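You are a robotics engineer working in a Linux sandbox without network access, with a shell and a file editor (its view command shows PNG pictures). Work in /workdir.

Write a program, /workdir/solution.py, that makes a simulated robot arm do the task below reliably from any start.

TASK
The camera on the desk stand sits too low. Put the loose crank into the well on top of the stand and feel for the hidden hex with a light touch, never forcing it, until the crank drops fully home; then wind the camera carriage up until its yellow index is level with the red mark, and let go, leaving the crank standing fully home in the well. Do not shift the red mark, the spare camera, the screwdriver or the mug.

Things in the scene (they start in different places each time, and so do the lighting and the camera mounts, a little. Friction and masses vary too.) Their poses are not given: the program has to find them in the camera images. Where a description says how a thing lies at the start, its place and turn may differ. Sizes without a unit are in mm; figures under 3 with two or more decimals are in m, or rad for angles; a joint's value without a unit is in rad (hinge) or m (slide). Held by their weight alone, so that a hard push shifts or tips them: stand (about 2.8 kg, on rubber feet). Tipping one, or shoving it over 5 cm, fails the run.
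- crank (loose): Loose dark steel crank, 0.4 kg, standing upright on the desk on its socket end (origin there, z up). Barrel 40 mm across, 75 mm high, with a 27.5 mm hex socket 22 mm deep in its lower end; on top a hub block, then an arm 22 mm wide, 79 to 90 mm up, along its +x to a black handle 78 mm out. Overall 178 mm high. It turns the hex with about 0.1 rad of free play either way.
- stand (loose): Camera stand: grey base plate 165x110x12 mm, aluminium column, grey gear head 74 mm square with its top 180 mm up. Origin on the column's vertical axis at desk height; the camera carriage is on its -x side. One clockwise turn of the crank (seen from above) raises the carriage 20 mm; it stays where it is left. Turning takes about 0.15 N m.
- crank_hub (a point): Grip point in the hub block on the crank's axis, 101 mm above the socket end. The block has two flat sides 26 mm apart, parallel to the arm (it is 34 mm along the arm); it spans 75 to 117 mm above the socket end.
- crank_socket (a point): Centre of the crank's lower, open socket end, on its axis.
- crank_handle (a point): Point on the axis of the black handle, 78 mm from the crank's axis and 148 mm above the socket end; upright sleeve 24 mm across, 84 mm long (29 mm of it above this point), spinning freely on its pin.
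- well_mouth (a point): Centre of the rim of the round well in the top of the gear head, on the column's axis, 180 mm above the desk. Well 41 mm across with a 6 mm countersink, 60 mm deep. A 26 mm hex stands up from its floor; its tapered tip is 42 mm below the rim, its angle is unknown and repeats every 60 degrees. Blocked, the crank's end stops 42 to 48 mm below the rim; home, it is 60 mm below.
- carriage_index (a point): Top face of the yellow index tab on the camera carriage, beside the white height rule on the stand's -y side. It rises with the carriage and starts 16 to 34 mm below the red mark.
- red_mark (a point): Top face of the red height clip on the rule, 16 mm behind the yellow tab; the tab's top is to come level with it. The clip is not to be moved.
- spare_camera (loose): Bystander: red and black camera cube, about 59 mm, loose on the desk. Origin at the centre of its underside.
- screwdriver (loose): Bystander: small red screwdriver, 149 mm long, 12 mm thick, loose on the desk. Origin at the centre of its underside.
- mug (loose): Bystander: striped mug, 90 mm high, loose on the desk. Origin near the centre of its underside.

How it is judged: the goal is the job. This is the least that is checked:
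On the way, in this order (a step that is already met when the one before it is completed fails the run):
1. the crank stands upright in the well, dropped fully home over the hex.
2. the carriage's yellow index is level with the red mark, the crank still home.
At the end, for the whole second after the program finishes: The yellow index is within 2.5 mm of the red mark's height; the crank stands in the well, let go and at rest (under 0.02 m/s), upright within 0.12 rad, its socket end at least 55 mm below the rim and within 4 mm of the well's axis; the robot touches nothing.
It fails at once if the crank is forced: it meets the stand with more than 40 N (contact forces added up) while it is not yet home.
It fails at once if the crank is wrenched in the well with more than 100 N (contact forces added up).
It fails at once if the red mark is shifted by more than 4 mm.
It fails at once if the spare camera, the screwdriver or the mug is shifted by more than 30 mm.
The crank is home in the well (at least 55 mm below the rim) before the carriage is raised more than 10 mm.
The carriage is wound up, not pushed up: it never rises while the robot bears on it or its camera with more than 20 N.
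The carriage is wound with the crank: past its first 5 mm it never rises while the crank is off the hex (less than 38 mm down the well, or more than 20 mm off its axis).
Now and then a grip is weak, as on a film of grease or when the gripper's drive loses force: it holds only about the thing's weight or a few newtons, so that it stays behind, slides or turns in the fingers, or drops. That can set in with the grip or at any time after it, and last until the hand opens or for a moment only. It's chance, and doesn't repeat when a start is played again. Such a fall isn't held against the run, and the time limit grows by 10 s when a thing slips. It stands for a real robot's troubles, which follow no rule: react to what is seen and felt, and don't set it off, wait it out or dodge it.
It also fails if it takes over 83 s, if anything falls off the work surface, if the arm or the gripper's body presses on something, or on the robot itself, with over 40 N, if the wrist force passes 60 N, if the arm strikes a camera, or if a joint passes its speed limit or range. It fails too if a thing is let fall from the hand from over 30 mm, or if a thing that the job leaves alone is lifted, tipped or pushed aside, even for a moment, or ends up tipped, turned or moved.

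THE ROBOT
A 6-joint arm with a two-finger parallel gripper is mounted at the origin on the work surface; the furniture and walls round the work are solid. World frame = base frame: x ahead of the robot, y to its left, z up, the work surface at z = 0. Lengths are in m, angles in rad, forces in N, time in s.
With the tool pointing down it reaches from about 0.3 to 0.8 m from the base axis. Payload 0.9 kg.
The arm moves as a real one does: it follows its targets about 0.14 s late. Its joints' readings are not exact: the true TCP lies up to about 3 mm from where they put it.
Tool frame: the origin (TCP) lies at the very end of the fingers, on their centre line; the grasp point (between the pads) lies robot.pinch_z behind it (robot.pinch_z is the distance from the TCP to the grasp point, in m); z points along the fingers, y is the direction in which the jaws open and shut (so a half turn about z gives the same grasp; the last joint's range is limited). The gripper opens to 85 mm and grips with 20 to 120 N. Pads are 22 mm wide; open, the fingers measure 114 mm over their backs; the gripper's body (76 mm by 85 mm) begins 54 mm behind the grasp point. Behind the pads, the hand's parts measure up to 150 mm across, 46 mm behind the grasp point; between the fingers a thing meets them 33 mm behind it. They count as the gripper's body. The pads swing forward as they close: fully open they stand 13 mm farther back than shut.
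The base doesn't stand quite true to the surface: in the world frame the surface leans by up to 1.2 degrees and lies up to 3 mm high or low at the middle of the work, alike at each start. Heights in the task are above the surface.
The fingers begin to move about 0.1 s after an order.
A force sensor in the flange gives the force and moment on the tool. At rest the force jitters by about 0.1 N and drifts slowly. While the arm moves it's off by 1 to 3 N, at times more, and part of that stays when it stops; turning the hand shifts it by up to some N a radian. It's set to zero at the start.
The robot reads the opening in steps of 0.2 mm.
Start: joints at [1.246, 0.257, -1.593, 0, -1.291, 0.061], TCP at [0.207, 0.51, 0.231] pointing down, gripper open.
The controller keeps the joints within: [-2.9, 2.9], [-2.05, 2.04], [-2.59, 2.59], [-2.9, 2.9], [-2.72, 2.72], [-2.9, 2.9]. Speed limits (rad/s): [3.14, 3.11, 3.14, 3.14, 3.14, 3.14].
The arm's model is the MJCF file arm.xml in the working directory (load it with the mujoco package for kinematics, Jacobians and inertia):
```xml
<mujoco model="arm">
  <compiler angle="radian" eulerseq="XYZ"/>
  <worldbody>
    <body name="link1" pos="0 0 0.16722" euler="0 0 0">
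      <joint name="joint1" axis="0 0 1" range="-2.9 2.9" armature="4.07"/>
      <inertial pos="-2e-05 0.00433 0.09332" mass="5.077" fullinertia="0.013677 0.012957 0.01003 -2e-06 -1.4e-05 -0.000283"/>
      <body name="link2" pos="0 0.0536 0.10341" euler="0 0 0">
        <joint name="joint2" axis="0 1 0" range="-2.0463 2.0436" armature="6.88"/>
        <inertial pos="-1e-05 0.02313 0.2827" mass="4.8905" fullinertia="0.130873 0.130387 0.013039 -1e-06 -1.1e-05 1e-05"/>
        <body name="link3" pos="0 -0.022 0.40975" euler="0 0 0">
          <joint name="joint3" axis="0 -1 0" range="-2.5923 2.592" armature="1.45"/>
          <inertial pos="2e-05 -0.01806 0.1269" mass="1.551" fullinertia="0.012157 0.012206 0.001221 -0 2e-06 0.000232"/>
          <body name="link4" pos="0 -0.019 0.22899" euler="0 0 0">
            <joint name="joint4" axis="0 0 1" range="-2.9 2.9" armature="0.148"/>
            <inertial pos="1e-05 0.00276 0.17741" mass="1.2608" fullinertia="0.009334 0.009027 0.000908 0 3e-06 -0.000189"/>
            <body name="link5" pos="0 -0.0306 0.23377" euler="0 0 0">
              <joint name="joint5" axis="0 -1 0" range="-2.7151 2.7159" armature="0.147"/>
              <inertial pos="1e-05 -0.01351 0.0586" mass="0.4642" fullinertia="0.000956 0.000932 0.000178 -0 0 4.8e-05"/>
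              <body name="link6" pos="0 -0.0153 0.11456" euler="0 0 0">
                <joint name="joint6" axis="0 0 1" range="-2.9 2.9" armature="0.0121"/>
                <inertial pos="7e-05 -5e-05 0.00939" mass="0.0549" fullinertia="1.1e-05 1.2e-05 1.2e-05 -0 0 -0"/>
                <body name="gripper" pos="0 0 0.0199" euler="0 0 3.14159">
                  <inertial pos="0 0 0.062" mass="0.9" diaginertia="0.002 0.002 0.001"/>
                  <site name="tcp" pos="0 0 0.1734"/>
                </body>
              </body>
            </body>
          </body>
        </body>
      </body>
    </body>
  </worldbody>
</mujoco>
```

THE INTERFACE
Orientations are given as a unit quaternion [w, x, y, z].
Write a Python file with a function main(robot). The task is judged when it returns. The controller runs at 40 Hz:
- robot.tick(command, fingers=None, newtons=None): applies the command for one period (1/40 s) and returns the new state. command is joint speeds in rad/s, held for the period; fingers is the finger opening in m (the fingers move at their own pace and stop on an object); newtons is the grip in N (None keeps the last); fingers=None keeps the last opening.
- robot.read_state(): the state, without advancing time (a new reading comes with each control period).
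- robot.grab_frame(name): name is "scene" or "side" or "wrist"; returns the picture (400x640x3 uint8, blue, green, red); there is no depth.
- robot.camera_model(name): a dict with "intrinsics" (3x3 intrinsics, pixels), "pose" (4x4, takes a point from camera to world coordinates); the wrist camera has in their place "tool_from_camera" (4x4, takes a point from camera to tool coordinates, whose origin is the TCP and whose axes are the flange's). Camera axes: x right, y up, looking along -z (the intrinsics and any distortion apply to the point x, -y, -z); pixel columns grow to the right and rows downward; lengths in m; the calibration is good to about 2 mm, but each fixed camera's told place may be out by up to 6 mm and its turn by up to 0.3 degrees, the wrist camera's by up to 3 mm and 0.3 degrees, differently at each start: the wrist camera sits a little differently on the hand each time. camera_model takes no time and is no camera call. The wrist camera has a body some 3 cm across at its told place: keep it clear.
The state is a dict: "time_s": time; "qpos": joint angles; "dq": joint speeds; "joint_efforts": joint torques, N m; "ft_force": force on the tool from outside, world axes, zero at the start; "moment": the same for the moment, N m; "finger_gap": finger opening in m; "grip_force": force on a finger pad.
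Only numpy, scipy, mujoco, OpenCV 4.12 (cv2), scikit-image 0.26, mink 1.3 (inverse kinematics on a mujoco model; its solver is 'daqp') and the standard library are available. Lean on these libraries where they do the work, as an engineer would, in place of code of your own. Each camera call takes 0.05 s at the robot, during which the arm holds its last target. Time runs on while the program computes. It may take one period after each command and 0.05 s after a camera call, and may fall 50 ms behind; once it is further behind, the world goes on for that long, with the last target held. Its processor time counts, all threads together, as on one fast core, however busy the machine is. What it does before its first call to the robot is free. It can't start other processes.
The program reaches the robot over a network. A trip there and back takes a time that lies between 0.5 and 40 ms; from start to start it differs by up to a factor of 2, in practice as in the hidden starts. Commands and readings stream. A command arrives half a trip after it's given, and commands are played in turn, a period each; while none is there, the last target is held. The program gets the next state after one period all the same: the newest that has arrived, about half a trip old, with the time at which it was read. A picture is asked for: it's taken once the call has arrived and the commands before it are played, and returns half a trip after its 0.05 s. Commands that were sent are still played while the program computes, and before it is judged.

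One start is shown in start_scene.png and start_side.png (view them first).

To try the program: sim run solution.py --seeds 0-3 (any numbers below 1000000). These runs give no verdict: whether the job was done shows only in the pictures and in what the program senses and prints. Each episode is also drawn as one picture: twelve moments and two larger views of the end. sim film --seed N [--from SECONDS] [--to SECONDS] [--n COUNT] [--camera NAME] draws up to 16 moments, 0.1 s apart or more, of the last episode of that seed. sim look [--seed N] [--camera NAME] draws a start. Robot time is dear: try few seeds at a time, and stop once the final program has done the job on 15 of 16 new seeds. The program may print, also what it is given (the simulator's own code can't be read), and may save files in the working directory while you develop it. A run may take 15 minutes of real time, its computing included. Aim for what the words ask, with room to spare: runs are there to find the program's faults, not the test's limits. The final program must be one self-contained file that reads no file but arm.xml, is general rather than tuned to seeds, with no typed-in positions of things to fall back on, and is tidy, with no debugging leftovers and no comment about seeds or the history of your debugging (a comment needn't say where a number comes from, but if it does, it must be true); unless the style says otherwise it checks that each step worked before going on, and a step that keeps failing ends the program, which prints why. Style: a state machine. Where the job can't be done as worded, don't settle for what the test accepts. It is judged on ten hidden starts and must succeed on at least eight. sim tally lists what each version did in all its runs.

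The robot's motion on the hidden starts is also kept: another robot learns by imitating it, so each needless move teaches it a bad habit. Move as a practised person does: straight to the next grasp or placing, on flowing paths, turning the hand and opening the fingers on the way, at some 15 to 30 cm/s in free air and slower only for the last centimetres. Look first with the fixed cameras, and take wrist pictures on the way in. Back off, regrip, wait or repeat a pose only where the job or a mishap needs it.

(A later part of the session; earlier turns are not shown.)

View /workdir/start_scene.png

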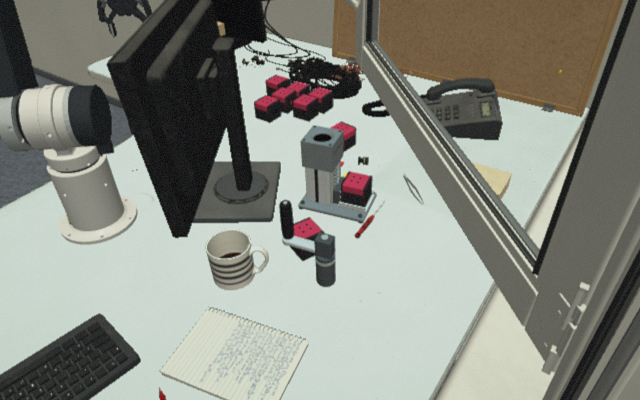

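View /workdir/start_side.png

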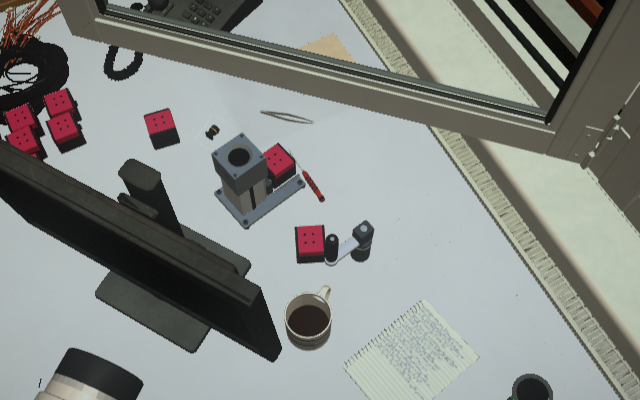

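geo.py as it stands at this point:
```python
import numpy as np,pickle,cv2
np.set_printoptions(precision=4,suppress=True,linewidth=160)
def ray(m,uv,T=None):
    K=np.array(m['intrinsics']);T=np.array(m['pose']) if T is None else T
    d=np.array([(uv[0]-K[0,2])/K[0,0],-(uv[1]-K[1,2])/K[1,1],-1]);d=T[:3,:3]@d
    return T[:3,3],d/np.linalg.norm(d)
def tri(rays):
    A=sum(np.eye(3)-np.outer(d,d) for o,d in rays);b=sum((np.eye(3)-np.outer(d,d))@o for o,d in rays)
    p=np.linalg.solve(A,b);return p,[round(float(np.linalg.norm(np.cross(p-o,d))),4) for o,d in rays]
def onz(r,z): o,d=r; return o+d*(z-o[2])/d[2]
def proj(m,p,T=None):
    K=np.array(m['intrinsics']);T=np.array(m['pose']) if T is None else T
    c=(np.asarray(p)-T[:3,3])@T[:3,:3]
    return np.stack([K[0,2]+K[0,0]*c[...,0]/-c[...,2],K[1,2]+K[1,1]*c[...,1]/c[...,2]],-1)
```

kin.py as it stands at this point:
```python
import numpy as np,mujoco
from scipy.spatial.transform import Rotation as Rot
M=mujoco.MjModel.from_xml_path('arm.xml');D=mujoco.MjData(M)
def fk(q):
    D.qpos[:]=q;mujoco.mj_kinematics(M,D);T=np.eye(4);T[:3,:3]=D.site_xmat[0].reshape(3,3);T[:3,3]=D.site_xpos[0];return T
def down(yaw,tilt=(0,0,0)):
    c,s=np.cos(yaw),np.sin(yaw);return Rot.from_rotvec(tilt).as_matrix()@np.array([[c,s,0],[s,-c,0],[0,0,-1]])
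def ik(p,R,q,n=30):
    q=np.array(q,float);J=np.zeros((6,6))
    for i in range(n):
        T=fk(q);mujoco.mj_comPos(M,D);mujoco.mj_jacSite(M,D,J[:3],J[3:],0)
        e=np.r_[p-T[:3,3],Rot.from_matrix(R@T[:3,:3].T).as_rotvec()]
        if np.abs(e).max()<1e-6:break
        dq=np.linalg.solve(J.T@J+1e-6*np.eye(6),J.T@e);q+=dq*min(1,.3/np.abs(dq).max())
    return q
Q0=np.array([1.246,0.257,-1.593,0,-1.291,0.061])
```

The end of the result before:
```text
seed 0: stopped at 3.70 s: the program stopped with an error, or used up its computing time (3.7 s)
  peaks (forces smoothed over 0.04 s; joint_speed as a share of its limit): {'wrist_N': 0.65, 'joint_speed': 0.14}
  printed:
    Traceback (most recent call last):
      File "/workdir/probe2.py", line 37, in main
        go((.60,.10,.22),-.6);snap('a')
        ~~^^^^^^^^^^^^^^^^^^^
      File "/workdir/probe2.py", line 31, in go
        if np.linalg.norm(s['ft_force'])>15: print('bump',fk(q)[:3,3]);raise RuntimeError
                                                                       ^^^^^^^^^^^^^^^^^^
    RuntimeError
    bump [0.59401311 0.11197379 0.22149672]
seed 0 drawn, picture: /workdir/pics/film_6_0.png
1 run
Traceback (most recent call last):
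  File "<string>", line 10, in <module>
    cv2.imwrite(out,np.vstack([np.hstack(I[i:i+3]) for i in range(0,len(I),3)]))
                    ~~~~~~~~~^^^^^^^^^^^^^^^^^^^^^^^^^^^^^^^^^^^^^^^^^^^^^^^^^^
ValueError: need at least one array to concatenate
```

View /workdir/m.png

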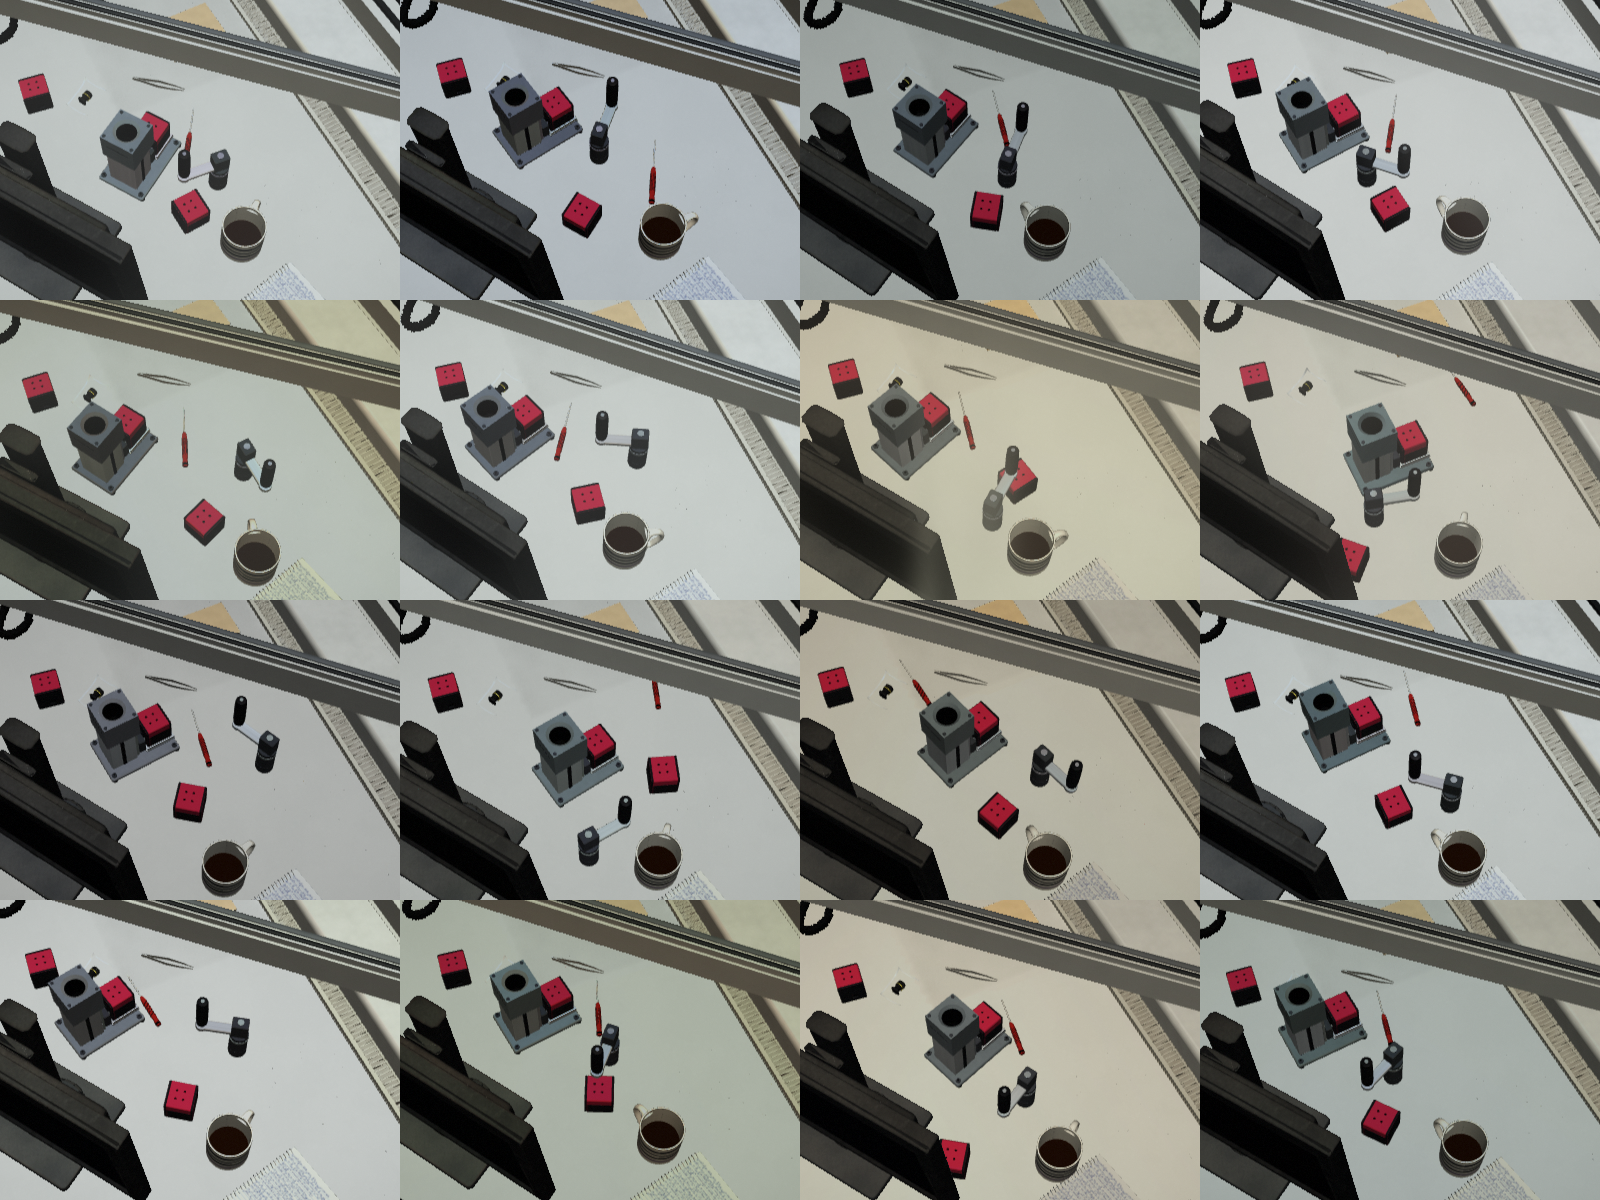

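```bash
cd /workdir; python -c "
from geo import *
from kin import *
d=pickle.load(open('data/x0.pkl','rb'))
for q,s in d['log'][:-30:6]+d['log'][-30:]: print(round(s['time_s'],3),(fk(q)[:3,3]-fk(s['qpos'])[:3,3])*1000,s['ft_force'],s['moment'])
"
```

View /workdir/pics/film_6_0.png

```text
0.125 [ 0.198  -0.0696  0.0452] [ 0.0713 -0.0773  0.0802] [-0.0088  0.0062  0.0031]
0.275 [ 8.2936 -3.1631  1.1006] [-0.5315 -0.3793 -0.03  ] [-0.0001  0.0378  0.    ]
0.425 [17.4822 -7.584   2.3184] [-1.3229  0.5162  0.043 ] [ 0.0349  0.0372 -0.0039]
0.575 [23.627  -9.8704  2.1991] [-0.4356  1.1459 -1.6918] [ 0.0034 -0.0099 -0.0056]
0.725 [ 27.7582 -11.6597   0.5952] [ 0.8191 -1.1665 -0.1249] [-0.0119 -0.0505 -0.0172]
0.875 [ 29.8125 -12.4244   0.6056] [ 2.3176 -0.7229 -0.5808] [-0.0167 -0.0775 -0.0173]
1.025 [ 29.3823 -12.1719   0.5496] [ 5.6471 -0.9052 -0.2057] [-0.0604 -0.1386 -0.0415]
1.175 [ 26.4804 -10.9024   0.2119] [ 5.189  -3.2173 -0.2377] [-0.0935 -0.1678 -0.0441]
1.325 [21.075  -8.6068 -0.3716] [ 5.1059 -3.6508 -0.1596] [-0.1354 -0.1979 -0.0519]
1.475 [13.2051 -5.364  -1.198 ] [ 6.1574 -4.1397 -0.2029] [-0.1663 -0.2167 -0.0461]
1.625 [ 3.5156 -1.4518 -1.3014] [ 7.152  -4.3252  0.4077] [-0.1721 -0.2547 -0.0656]
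1.775 [ 0.0948 -0.1767 -0.8699] [ 6.7303 -4.3088 -0.5543] [-0.1679 -0.228  -0.0537]
1.925 [ 1.587  -3.3534 -1.3249] [ 7.0081 -4.3845 -0.7694] [-0.1518 -0.2235 -0.0698]
2.075 [  4.4779 -11.1203  -2.2559] [ 6.2968 -4.3656  0.0719] [-0.1246 -0.2033 -0.058 ]
2.225 [  7.7562 -16.3108  -0.8051] [ 6.0034 -4.9191 -0.1239] [-0.1604 -0.2066 -0.0633]
2.375 [  9.9996 -20.8322  -2.5601] [ 5.9747 -5.3377 -0.0962] [-0.1711 -0.2109 -0.0727]
2.525 [ 11.7792 -24.4347  -3.6257] [ 6.3937 -6.1781  0.1392] [-0.1971 -0.2444 -0.0815]
2.675 [ 13.1161 -27.1316  -4.0788] [ 7.7471 -6.3026 -0.4436] [-0.222  -0.2539 -0.0885]
2.825 [ 13.9065 -28.6852  -4.3381] [ 7.483  -7.4524  0.2146] [-0.2706 -0.2544 -0.0918]
2.975 [ 14.1317 -29.0806  -4.4853] [ 8.1363 -8.6095 -0.4679] [-0.283  -0.2644 -0.1024]
3.0 [ 14.1203 -29.0058  -4.6144] [  7.5096 -10.3715  -0.057 ] [-0.3187 -0.2728 -0.1072]
3.025 [ 14.0737 -28.9272  -4.8673] [  7.9699 -10.0736   0.7294] [-0.323  -0.263  -0.1103]
3.05 [ 14.0262 -28.814   -5.1807] [  8.3209 -10.2605  -0.0708] [-0.3384 -0.2868 -0.1189]
3.075 [ 13.9446 -28.685   -5.603 ] [ 7.87   -8.4397  0.2067] [-0.3168 -0.2622 -0.1108]
3.1 [ 13.8313 -28.5021  -6.1075] [ 8.6904 -8.6356  0.1122] [-0.3407 -0.2675 -0.1105]
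3.125 [ 13.7061 -28.3027  -6.6918] [ 7.899  -9.9418 -0.7223] [-0.3644 -0.2495 -0.1169]
3.15 [ 13.5729 -28.0592  -7.1795] [ 8.3319 -9.4531 -0.4   ] [-0.3356 -0.265  -0.1147]
3.175 [ 13.5057 -27.7588  -7.4475] [  7.3376 -10.1254  -0.2187] [-0.3426 -0.2527 -0.1172]
3.2 [ 13.5126 -27.3709  -7.5075] [  7.3932 -10.5856  -0.0668] [-0.3453 -0.2568 -0.1151]
3.225 [ 13.5892 -26.9257  -7.3579] [  7.8675 -11.4467   0.8757] [-0.3562 -0.2638 -0.1245]
3.25 [ 13.7149 -26.4042  -7.0355] [  8.1103 -10.7907   0.5172] [-0.3606 -0.2682 -0.1272]
3.275 [ 13.8967 -25.8548  -6.6045] [  8.0571 -10.4888   0.6212] [-0.3577 -0.2602 -0.1228]
3.3 [ 14.1284 -25.2322  -6.0483] [  7.6768 -11.2057  -1.0822] [-0.3776 -0.2407 -0.1192]
3.325 [ 14.266  -24.6368  -5.5819] [  8.5901 -12.0325  -0.7667] [-0.3924 -0.2485 -0.1219]
3.35 [ 14.2325 -24.0475  -5.267 ] [  7.3575 -12.4451  -0.0758] [-0.3987 -0.2478 -0.1225]
3.375 [ 14.0901 -23.4838  -5.0447] [  7.388  -11.6242  -0.6332] [-0.3804 -0.2594 -0.1301]
3.4 [ 13.8404 -22.9174  -4.9337] [  6.9257 -11.7431   0.2163] [-0.3885 -0.2413 -0.125 ]
3.425 [ 13.5576 -22.3239  -4.8291] [  7.2971 -11.8669   0.109 ] [-0.4212 -0.2557 -0.1304]
3.45 [ 13.2482 -21.7124  -4.7603] [  7.3238 -11.5533   0.8649] [-0.3938 -0.2556 -0.1199]
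3.475 [ 12.9234 -21.0466  -4.6873] [  7.7536 -11.7887  -0.6236] [-0.4163 -0.2547 -0.1392]
3.5 [ 12.5835 -20.363   -4.6273] [  8.3027 -11.4038  -0.8077] [-0.4047 -0.2659 -0.1334]
3.525 [ 12.2297 -19.6392  -4.5527] [  8.2759 -11.8717  -0.8832] [-0.4093 -0.2498 -0.1336]
3.55 [ 11.8724 -18.8943  -4.4563] [  7.7233 -12.7848  -0.9931] [-0.4306 -0.2413 -0.1278]
3.575 [ 11.4955 -18.0944  -4.3483] [  7.639  -12.5066  -0.6009] [-0.424  -0.2497 -0.1294]
3.6 [ 11.0606 -17.2908  -4.2561] [  6.676  -12.9259  -1.3649] [-0.4639 -0.2371 -0.1452]
3.625 [ 10.5497 -16.5028  -4.1377] [  7.089  -13.0827  -1.0805] [-0.4552 -0.2457 -0.1435]
3.65 [  9.9425 -15.7068  -4.0301] [  6.8337 -12.3726  -0.5591] [-0.4292 -0.2365 -0.1346]
3.675 [  9.2823 -14.9078  -3.8702] [  6.7069 -12.7332  -0.276 ] [-0.4373 -0.2479 -0.1311]
3.7 [  8.6211 -14.0877  -3.6673] [  7.5515 -13.1966  -0.0328] [-0.458  -0.2559 -0.1412]
```

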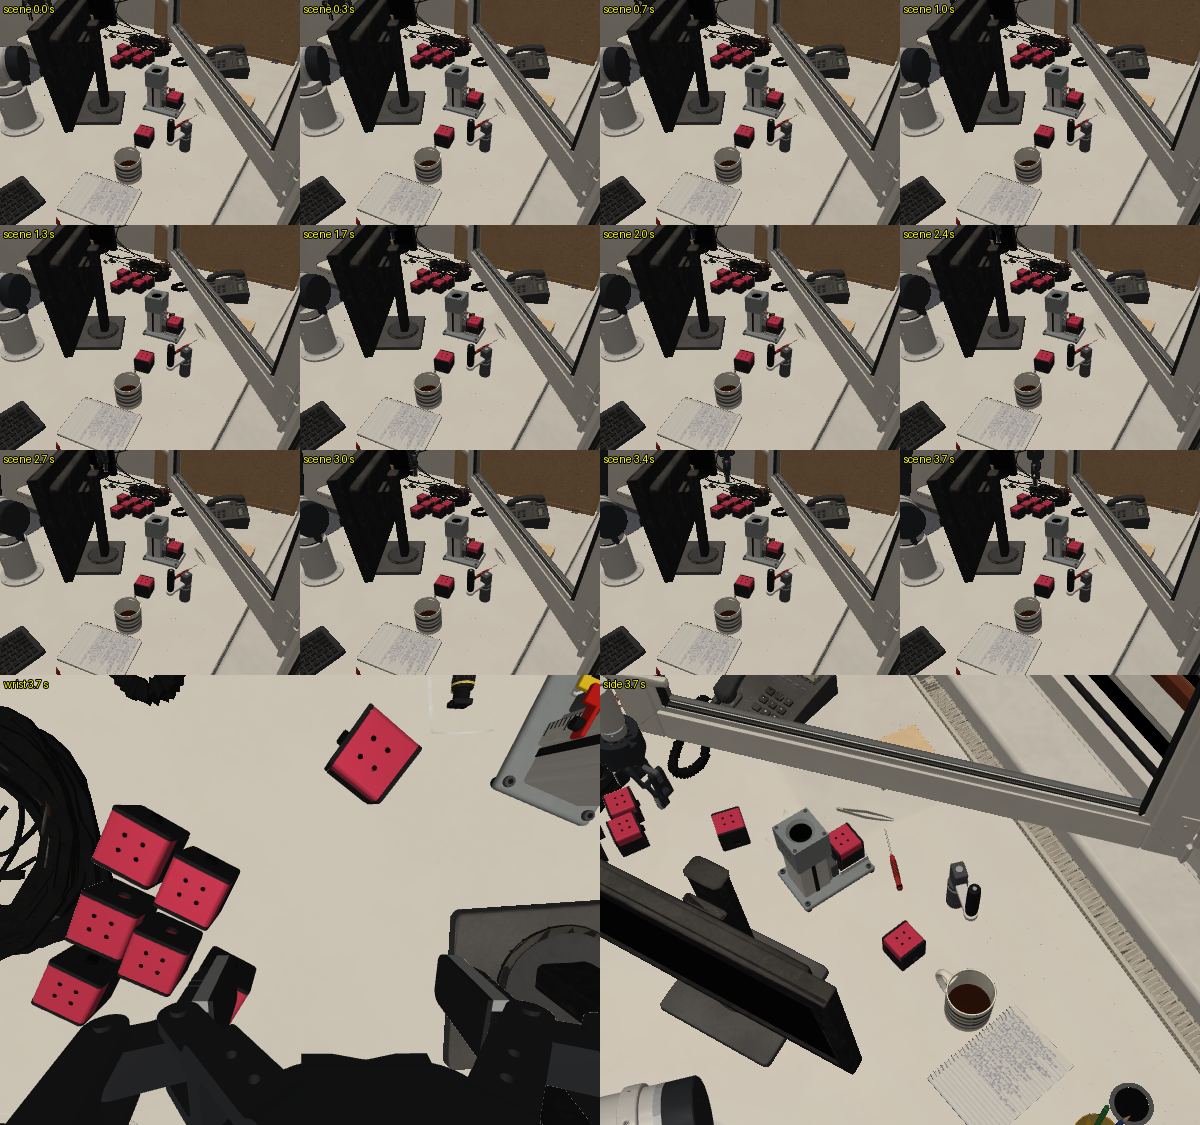

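```bash
cd /workdir; sed -i 's/>15: print/>30: print/' probe2.py; sim run probe2.py --seeds 0; mv data/x_108604.pkl data/x0.pkl;  python -c "
from geo import *
d=pickle.load(open('data/x0.pkl','rb'))
for key,out in ((['wrist'],'m.png'),):
  I=[]
  for t,n,im,s0,s1 in d['pics']:
    if n in key:
      im=im.copy();cv2.putText(im,t,(5,20),0,.8,(0,255,0),2);I.append(im)
  while len(I)%3:I.append(I[0]*0)
  cv2.imwrite(out,np.vstack([np.hstack(I[i:i+3]) for i in range(0,len(I),3)]))
"
```

View /workdir/m.png

```text
seed 0: ran (17.68 s)
  peaks (forces smoothed over 0.04 s; joint_speed as a share of its limit): {'wrist_N': 1.42, 'joint_speed': 0.4}
seed 0 drawn, picture: /workdir/pics/film_7_0.png
1 run
```

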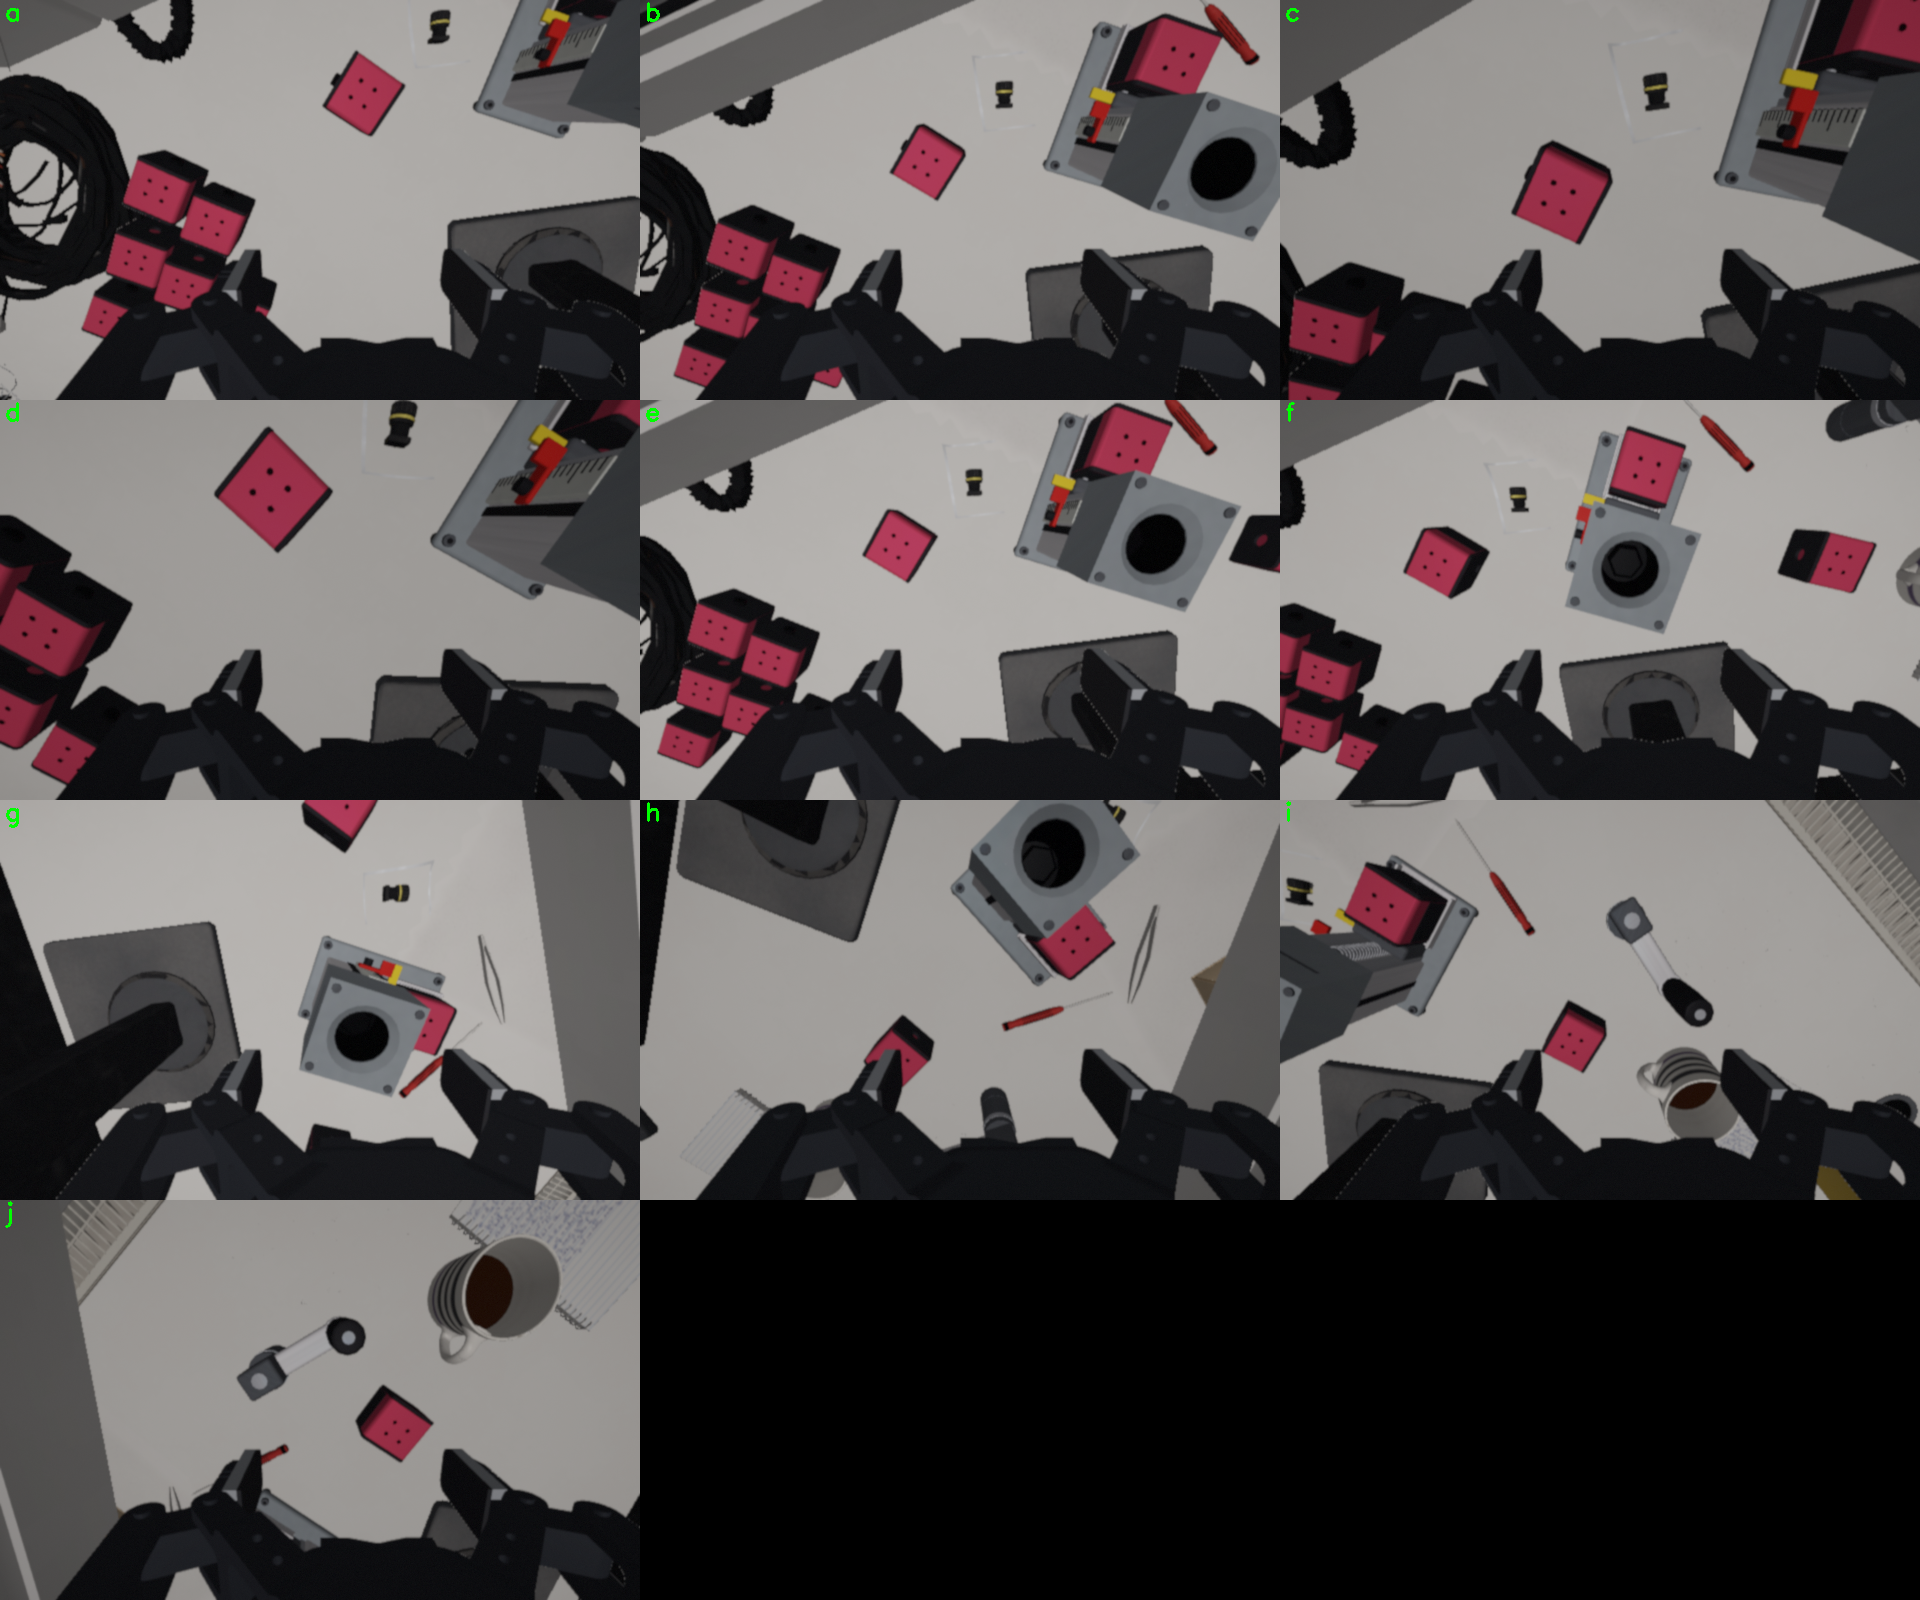

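```bash
cd /workdir; python -c "
from geo import *
d=pickle.load(open('data/x0.pkl','rb'))
W={t:im for t,n,im,s0,s1 in d['pics'] if n=='wrist'}
g=lambda im:(255*(im/255.)**.7).astype(np.uint8)
I=[]
for t,x,y in [('b',420,70),('c',480,60),('d',500,20),('e',380,60),('f',270,70),('g',340,130),('a',510,0),('i',0,80)]:
  c=cv2.resize(g(W[t][y:y+96,x:x+80]),None,fx=6,fy=6,interpolation=cv2.INTER_CUBIC);cv2.putText(c,f'{t} {x},{y}',(5,20),0,.7,(0,255,0),2);I.append(c)
cv2.imwrite('m.png',np.vstack([np.hstack(I[:4]),np.hstack(I[4:])]))
I=[]
for k in range(4):
  im=pickle.load(open(f'data/s{k}.pkl','rb'))['wrist'][0];I.append(cv2.resize(g(im[240:320,200:520]),None,fx=4,fy=4,interpolation=cv2.INTER_CUBIC))
cv2.imwrite('m2.png',np.vstack(I))
"
```

View /workdir/m.png

View /workdir/m2.png

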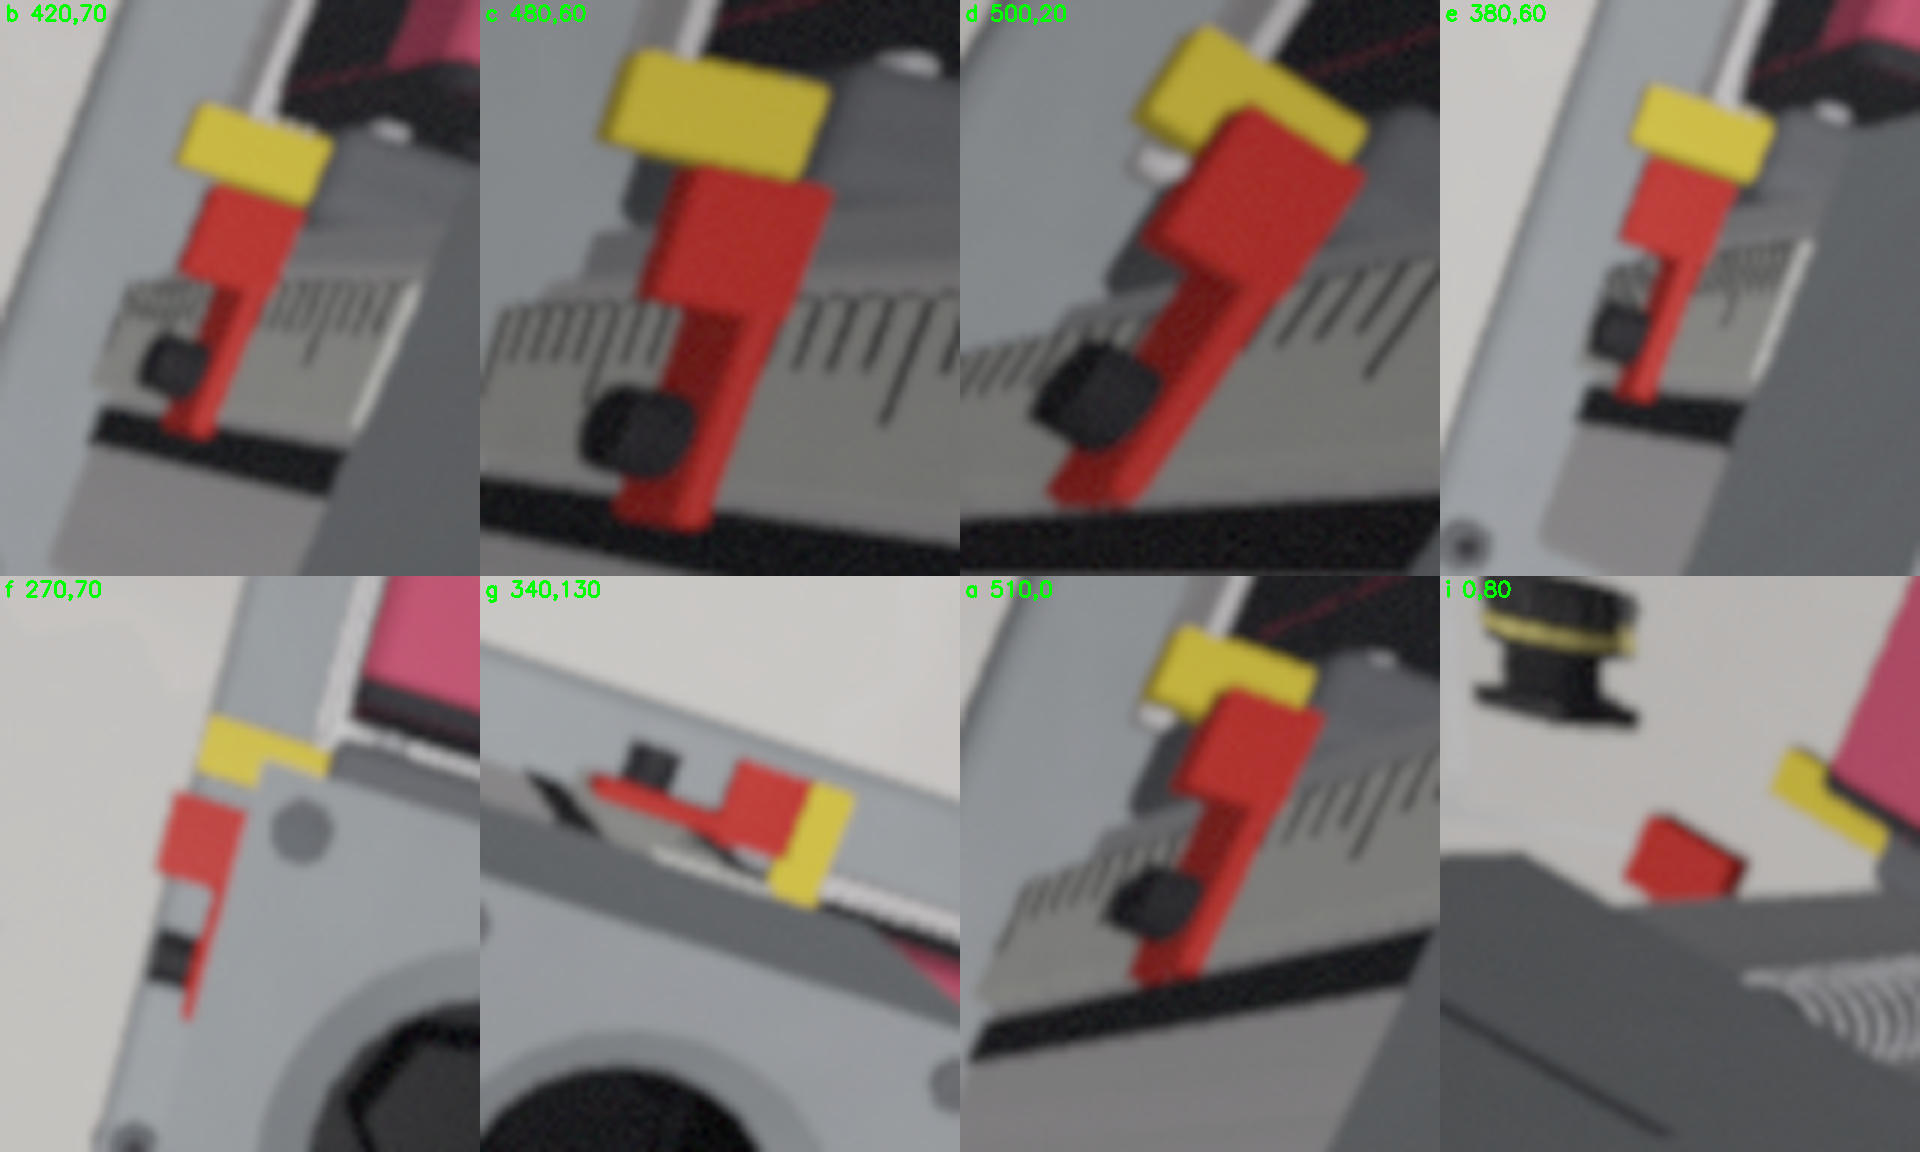

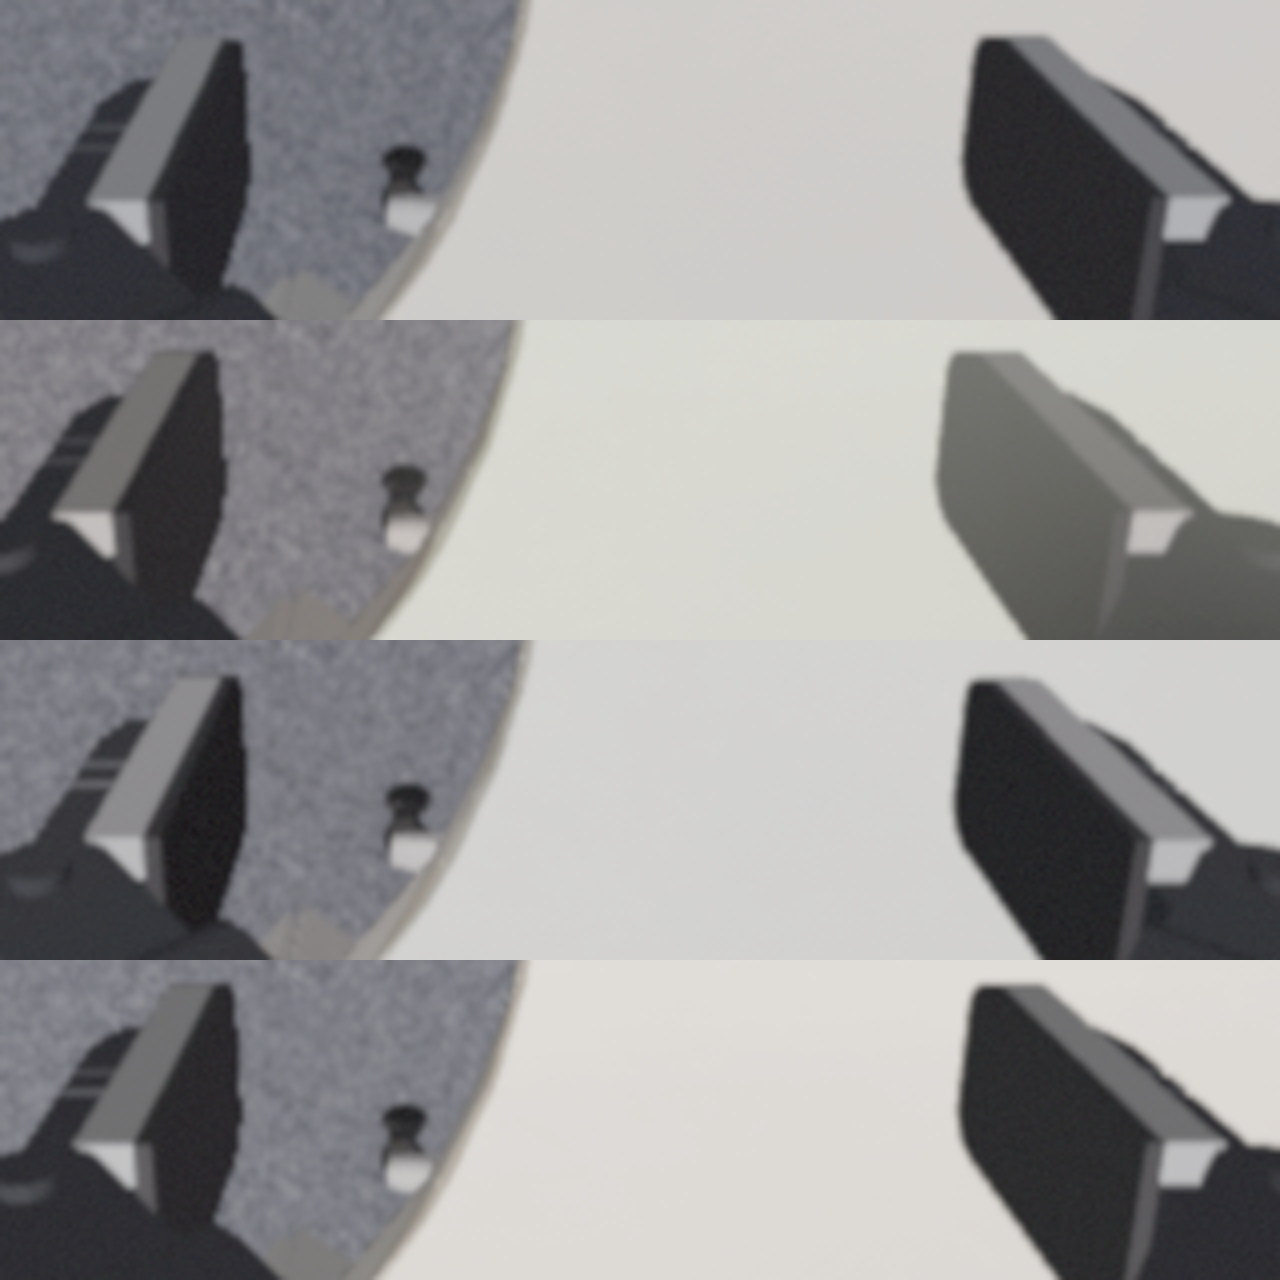

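```bash
cd /workdir; cat > ba0.py <<'E'
from geo import *
from kin import *
from scipy.optimize import least_squares
d=pickle.load(open('data/x0.pkl','rb'));m=d['cm']['wrist'];TC=np.array(m['tool_from_camera'])
W={t:(im,fk(s1['qpos'])) for t,n,im,s0,s1 in d['pics'] if n=='wrist'}
def disc(t,uv,z,r,sign=-1):
    im,T=W[t];T=T@TC;g=im.astype(np.float32).mean(2)
    p=onz(ray(m,uv,T),z);a=np.linspace(0,2*np.pi,32,endpoint=False);u=np.c_[np.cos(a),np.sin(a),0*a]
    for it in range(4):
        rs=np.linspace(r-min(.004,.7*r),r+min(.004,.7*r),41);P=p+u[:,None]*rs[None,:,None];x=proj(m,P,T).astype(np.float32)
        v=cv2.remap(g,x[...,0],x[...,1],cv2.INTER_CUBIC);gr=np.maximum(-sign*np.gradient(v,axis=1),0);gr=np.maximum(gr-.4*gr.max(1,keepdims=True),0)+1e-9
        re=(gr*rs).sum(1)/gr.sum(1);c=np.linalg.lstsq(np.c_[u[:,:2],np.ones(32)],re,rcond=None)[0];p[:2]+=c[:2]
    return proj(m,p,T),c[2]
# screws: A(-x,-y) B(+x,-y) C(+x,+y) D(-x,+y); base E(+x,-y) F(-x,-y) G(+x,+y) H(-x,+y)
raw={'b':dict(A=(573,104),B=(522,204),C=(611,231),W=(582,168),E=(414,164),F=(464,32)),
'e':dict(A=(500,83),B=(459,176),C=(542,202),D=(589,112),W=(515,143),E=(383,150),F=(428,21)),
'f':dict(A=(320,112),B=(294,200),C=(378,225),D=(411,139),W=(349,168),F=(326,40)),
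'g':dict(A=(419,214),B=(336,188),C=(308,265),D=(387,288),W=(361,236),E=(327,144),F=(437,180)),
'h':dict(A=(487,54),C=(345,49),D=(409,124),W=(413,53),G=(318,88),H=(398,177)),
'a':dict(E=(488,104),G=(563,128)),'c':dict(E=(451,177)),'d':dict(E=(444,139),G=(534,189)),
'i':dict(hub=(352,120),hdl=(420,214),H=(186,112),G=(137,208)),'j':dict(hub=(259,181),hdl=(348,137))}
ZR=dict(W=(.174,.0205,-1),hub=(.117,.007,1),hdl=(.178,.005,1))
obs=[]
for t,f in raw.items():
    for k,uv in f.items():
        z,r,s=ZR.get(k,(.18,.0035,-1) if k in 'ABCD' else (.013,.0045,-1))
        x,rr=disc(t,uv,z,r,s);obs.append((t,k,x));print(t,k,x,round(rr*1e3,2))
O=dict(b=(420,70,0,0),c=(480,60,480,0),d=(500,20,960,0),e=(380,60,1440,0),f=(270,70,0,576),g=(340,130,480,576),a=(510,0,960,576))
cor={'y1':dict(b=(205,100),c=(643,47),d=(1208,22),e=(1650,82),f=(211,713),g=(857,796),a=(1185,624)),
'y2':dict(b=(335,139),c=(833,88),d=(1371,128),e=(1777,121),g=(815,910),a=(1320,668)),
'y3':dict(b=(182,162),c=(610,137),d=(1143,110),e=(1632,137),f=(195,768),a=(1152,686)),
'r1':dict(c=(693,165),d=(1250,102),f=(176,792),a=(1235,687)),
'r2':dict(b=(307,208),c=(836,190),d=(1369,173),f=(247,812),a=(1327,713)),
'r3':dict(b=(183,270),c=(655,293),d=(1158,232),e=(1621,238),f=(155,868),g=(741,758),a=(1180,789)),
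'r4':dict(b=(213,440),c=(708,532),d=(1135,503),e=(1652,404),f=(192,1023),g=(590,791),a=(1196,978)),
'r5':dict(b=(243,289),c=(745,317),d=(1240,283),e=(1680,259),a=(1250,810)),
'r6':dict(b=(163,428),c=(612,515),d=(1046,490),e=(1615,393),a=(1128,972))}
for k,f in cor.items():
    for t,(x,y) in f.items():
        o=O[t];obs.append((t,k,np.array([o[0]+(x-o[2]+.5)/6-.5,o[1]+(y-o[3]+.5)/6-.5])))
ks=sorted({o[1] for o in obs});ts=sorted(raw)
P0=np.array([tri([ray(m,x,W[t][1]@TC) for t,kk,x in obs if kk==k])[0] for k in ks])
def se3(v): T=np.eye(4);T[:3,:3]=Rot.from_rotvec(v[3:]).as_matrix();T[:3,3]=v[:3];return T
def res(x):
    P=x[8:8+3*len(ks)].reshape(-1,3);E=x[8+3*len(ks):].reshape(-1,6);r=[]
    K=np.array(m['intrinsics']);c=K[:2,2]
    for t,k,uv in obs:
        p=proj(m,P[ks.index(k)],W[t][1]@se3(E[ts.index(t)])@TC@se3(x[:6]))-c
        p=c+p*(1+x[7]+x[6]*(p@p)/K[0,0]**2)
        r.append((p-uv)/(.15 if k[0] not in 'ry' else .4))
    return np.r_[np.concatenate(r),x[:3]/.002,x[3:6]/.003,x[6]/.05,x[7]/.01,(E/np.array([.0004]*3+[.001]*3)).ravel()]
r=least_squares(res,np.r_[np.zeros(8),P0.ravel(),np.zeros(6*len(ts))],x_scale=.001,loss='soft_l1');x=r.x
print(x[:8],np.std(r.fun[:2*len(obs)]));print(x[8+3*len(ks):].reshape(-1,6)*1e3)
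P=dict(zip(ks,x[8:8+3*len(ks)].reshape(-1,3)))
c=(P['A']+P['B']+P['C']+P['D'])/4;ex=P['B']+P['C']-P['A']-P['D'];ey=P['C']+P['D']-P['A']-P['B'];ez=np.cross(P['H']-P['E'],P['F']-P['G']);ez/=np.linalg.norm(ez);print(ez);ez=np.cross(ex,ey);ez/=np.linalg.norm(ez)
print(c,ez,np.arctan2(ex[1],ex[0]));ex/=np.linalg.norm(ex);ey=np.cross(ez,ex)
for k in ks: print(k,P[k],(np.array([ex,ey,ez])@(P[k]-c)+[0,0,.18])*1e3)
E
python ba0.py
```

```text
b A [573.0891 104.1527] 3.93
b B [522.4501 205.1505] 3.89
b C [610.8753 231.5579] 4.13
b W [582.5038 169.4064] 20.25
b E [414.2925 164.2609] 5.09
b F [465.328   31.9799] 5.36
e A [500.3524  82.4439] 3.63
e B [458.8561 177.116 ] 3.83
e C [542.1729 202.7845] 4.07
e D [589.9029 112.0569] 4.07
e W [515.22   144.3244] 20.26
e E [383.5529 150.12  ] 4.74
e F [429.2226  22.3324] 5.24
f A [319.7986 112.1915] 3.41
f B [294.0862 201.3202] 3.81
f C [378.6152 225.2863] 3.85
f D [410.4786 139.5436] 3.79
f W [349.4877 169.1815] 20.22
f F [326.3265  41.0983] 4.64
g A [419.289  214.4466] 3.55
g B [336.0878 187.7066] 3.48
g C [308.7374 266.0259] 3.72
g D [387.4829 289.3403] 3.97
g W [361.3695 236.7419] 20.2
g E [327.7471 144.9899] 4.3
g F [437.1882 180.7673] 5.28
h A [488.3974  53.7393] 3.99
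h C [344.701   48.6333] 3.56
h D [408.4601 124.931 ] 3.47
h W [412.5828  53.9953] 20.19
h G [319.8417  87.8928] 4.54
h H [398.7256 177.1693] 5.04
a E [487.978  104.4224] 5.5
a G [562.8525 129.0053] 5.91
c E [450.7198 177.2551] 5.4
d E [447.8466 139.854 ] 5.27
d G [535.6179 189.1902] 5.94
i hub [351.5982 120.4195] 6.89
i hdl [419.8344 214.2908] 4.24
i H [184.5494 111.8738] 5.28
i G [132.6271 209.4016] 5.68
j hub [258.8075 180.9444] 6.9
j hdl [348.1748 137.4301] 4.11
[-0.0019  0.0014  0.0003  0.0016  0.0002 -0.0124  0.0027  0.003 ] 0.8921214010666845
[[-0.2133 -0.3725  0.0991  0.1627 -1.3005 -0.624 ]
 [-0.0985  0.1841  0.9023 -0.1065 -1.2376 -0.4389]
 [ 0.2569  0.389   0.0838 -0.2494  0.3453 -0.1431]
 [-0.0951  0.3719 -0.1511  0.143   0.8176  1.448 ]
 [ 0.1229 -0.4076  0.8566  0.5107 -0.7963 -0.4481]
 [ 0.0121 -0.0931 -0.1278  0.0967  0.4367  0.1756]
 [ 0.001  -0.1601 -0.2667 -1.0481  0.6889  2.1058]
 [ 0.0206  0.1093 -0.9436  0.1092  0.2315  0.055 ]
 [ 0.0285 -0.0328 -0.0851  0.0315  0.1915 -0.0937]
 [ 0.0264 -0.0494  0.0297 -0.0323 -0.032  -0.079 ]]
[0.0053 0.008  1.    ]
[ 0.554  -0.1446  0.1828] [-0.008   0.0037  1.    ] 2.2382715667269224
A [ 0.5977 -0.1498  0.1831] [-31.1144 -31.1999 179.9411]
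B [ 0.5592 -0.1007  0.1828] [ 31.3002 -31.2862 180.0589]
C [ 0.5101 -0.1395  0.1824] [ 31.235   31.2862 179.9411]
D [ 0.5489 -0.1886  0.183 ] [-31.4208  31.1999 180.0589]
E [ 0.5678 -0.0887  0.0134] [ 36.7009 -44.8649  10.649 ]
F [ 0.6579 -0.2024  0.0146] [-108.3561  -45.2087   10.7758]
G [ 0.4954 -0.1458  0.015 ] [36.6759 47.3454 12.7022]
H [ 0.5853 -0.2589  0.0146] [-107.8305   46.7709   11.1535]
W [ 0.554  -0.1448  0.1751] [ -0.0943   0.0946 172.2603]
hdl [ 0.4447 -0.4552  0.18  ] [-176.2642  278.0175  176.9276]
hub [ 0.5196 -0.4331  0.1196] [-204.8496  205.7986  116.0023]
r1 [ 0.6161 -0.1383  0.0758] [-32.6739 -52.3285  72.4954]
r2 [ 0.6056 -0.1466  0.0776] [-32.6156 -38.9143  74.3194]
r3 [ 0.608  -0.1282  0.0745] [-19.6941 -52.1932  71.3008]
r4 [ 0.5834 -0.1184  0.0768] [  3.162  -38.9367  73.8031]
r5 [ 0.6    -0.134   0.0757] [-19.2883 -42.333   72.5338]
r6 [ 0.5865 -0.1166  0.066 ] [  2.7976 -42.4035  63.0635]
y1 [ 0.6245 -0.1503  0.0561] [-47.1266 -51.4119  52.7183]
y2 [ 0.6071 -0.1644  0.0561] [-47.3773 -28.9905  52.8328]
y3 [ 0.6187 -0.143   0.0552] [-37.7588 -51.3552  51.9167]
```

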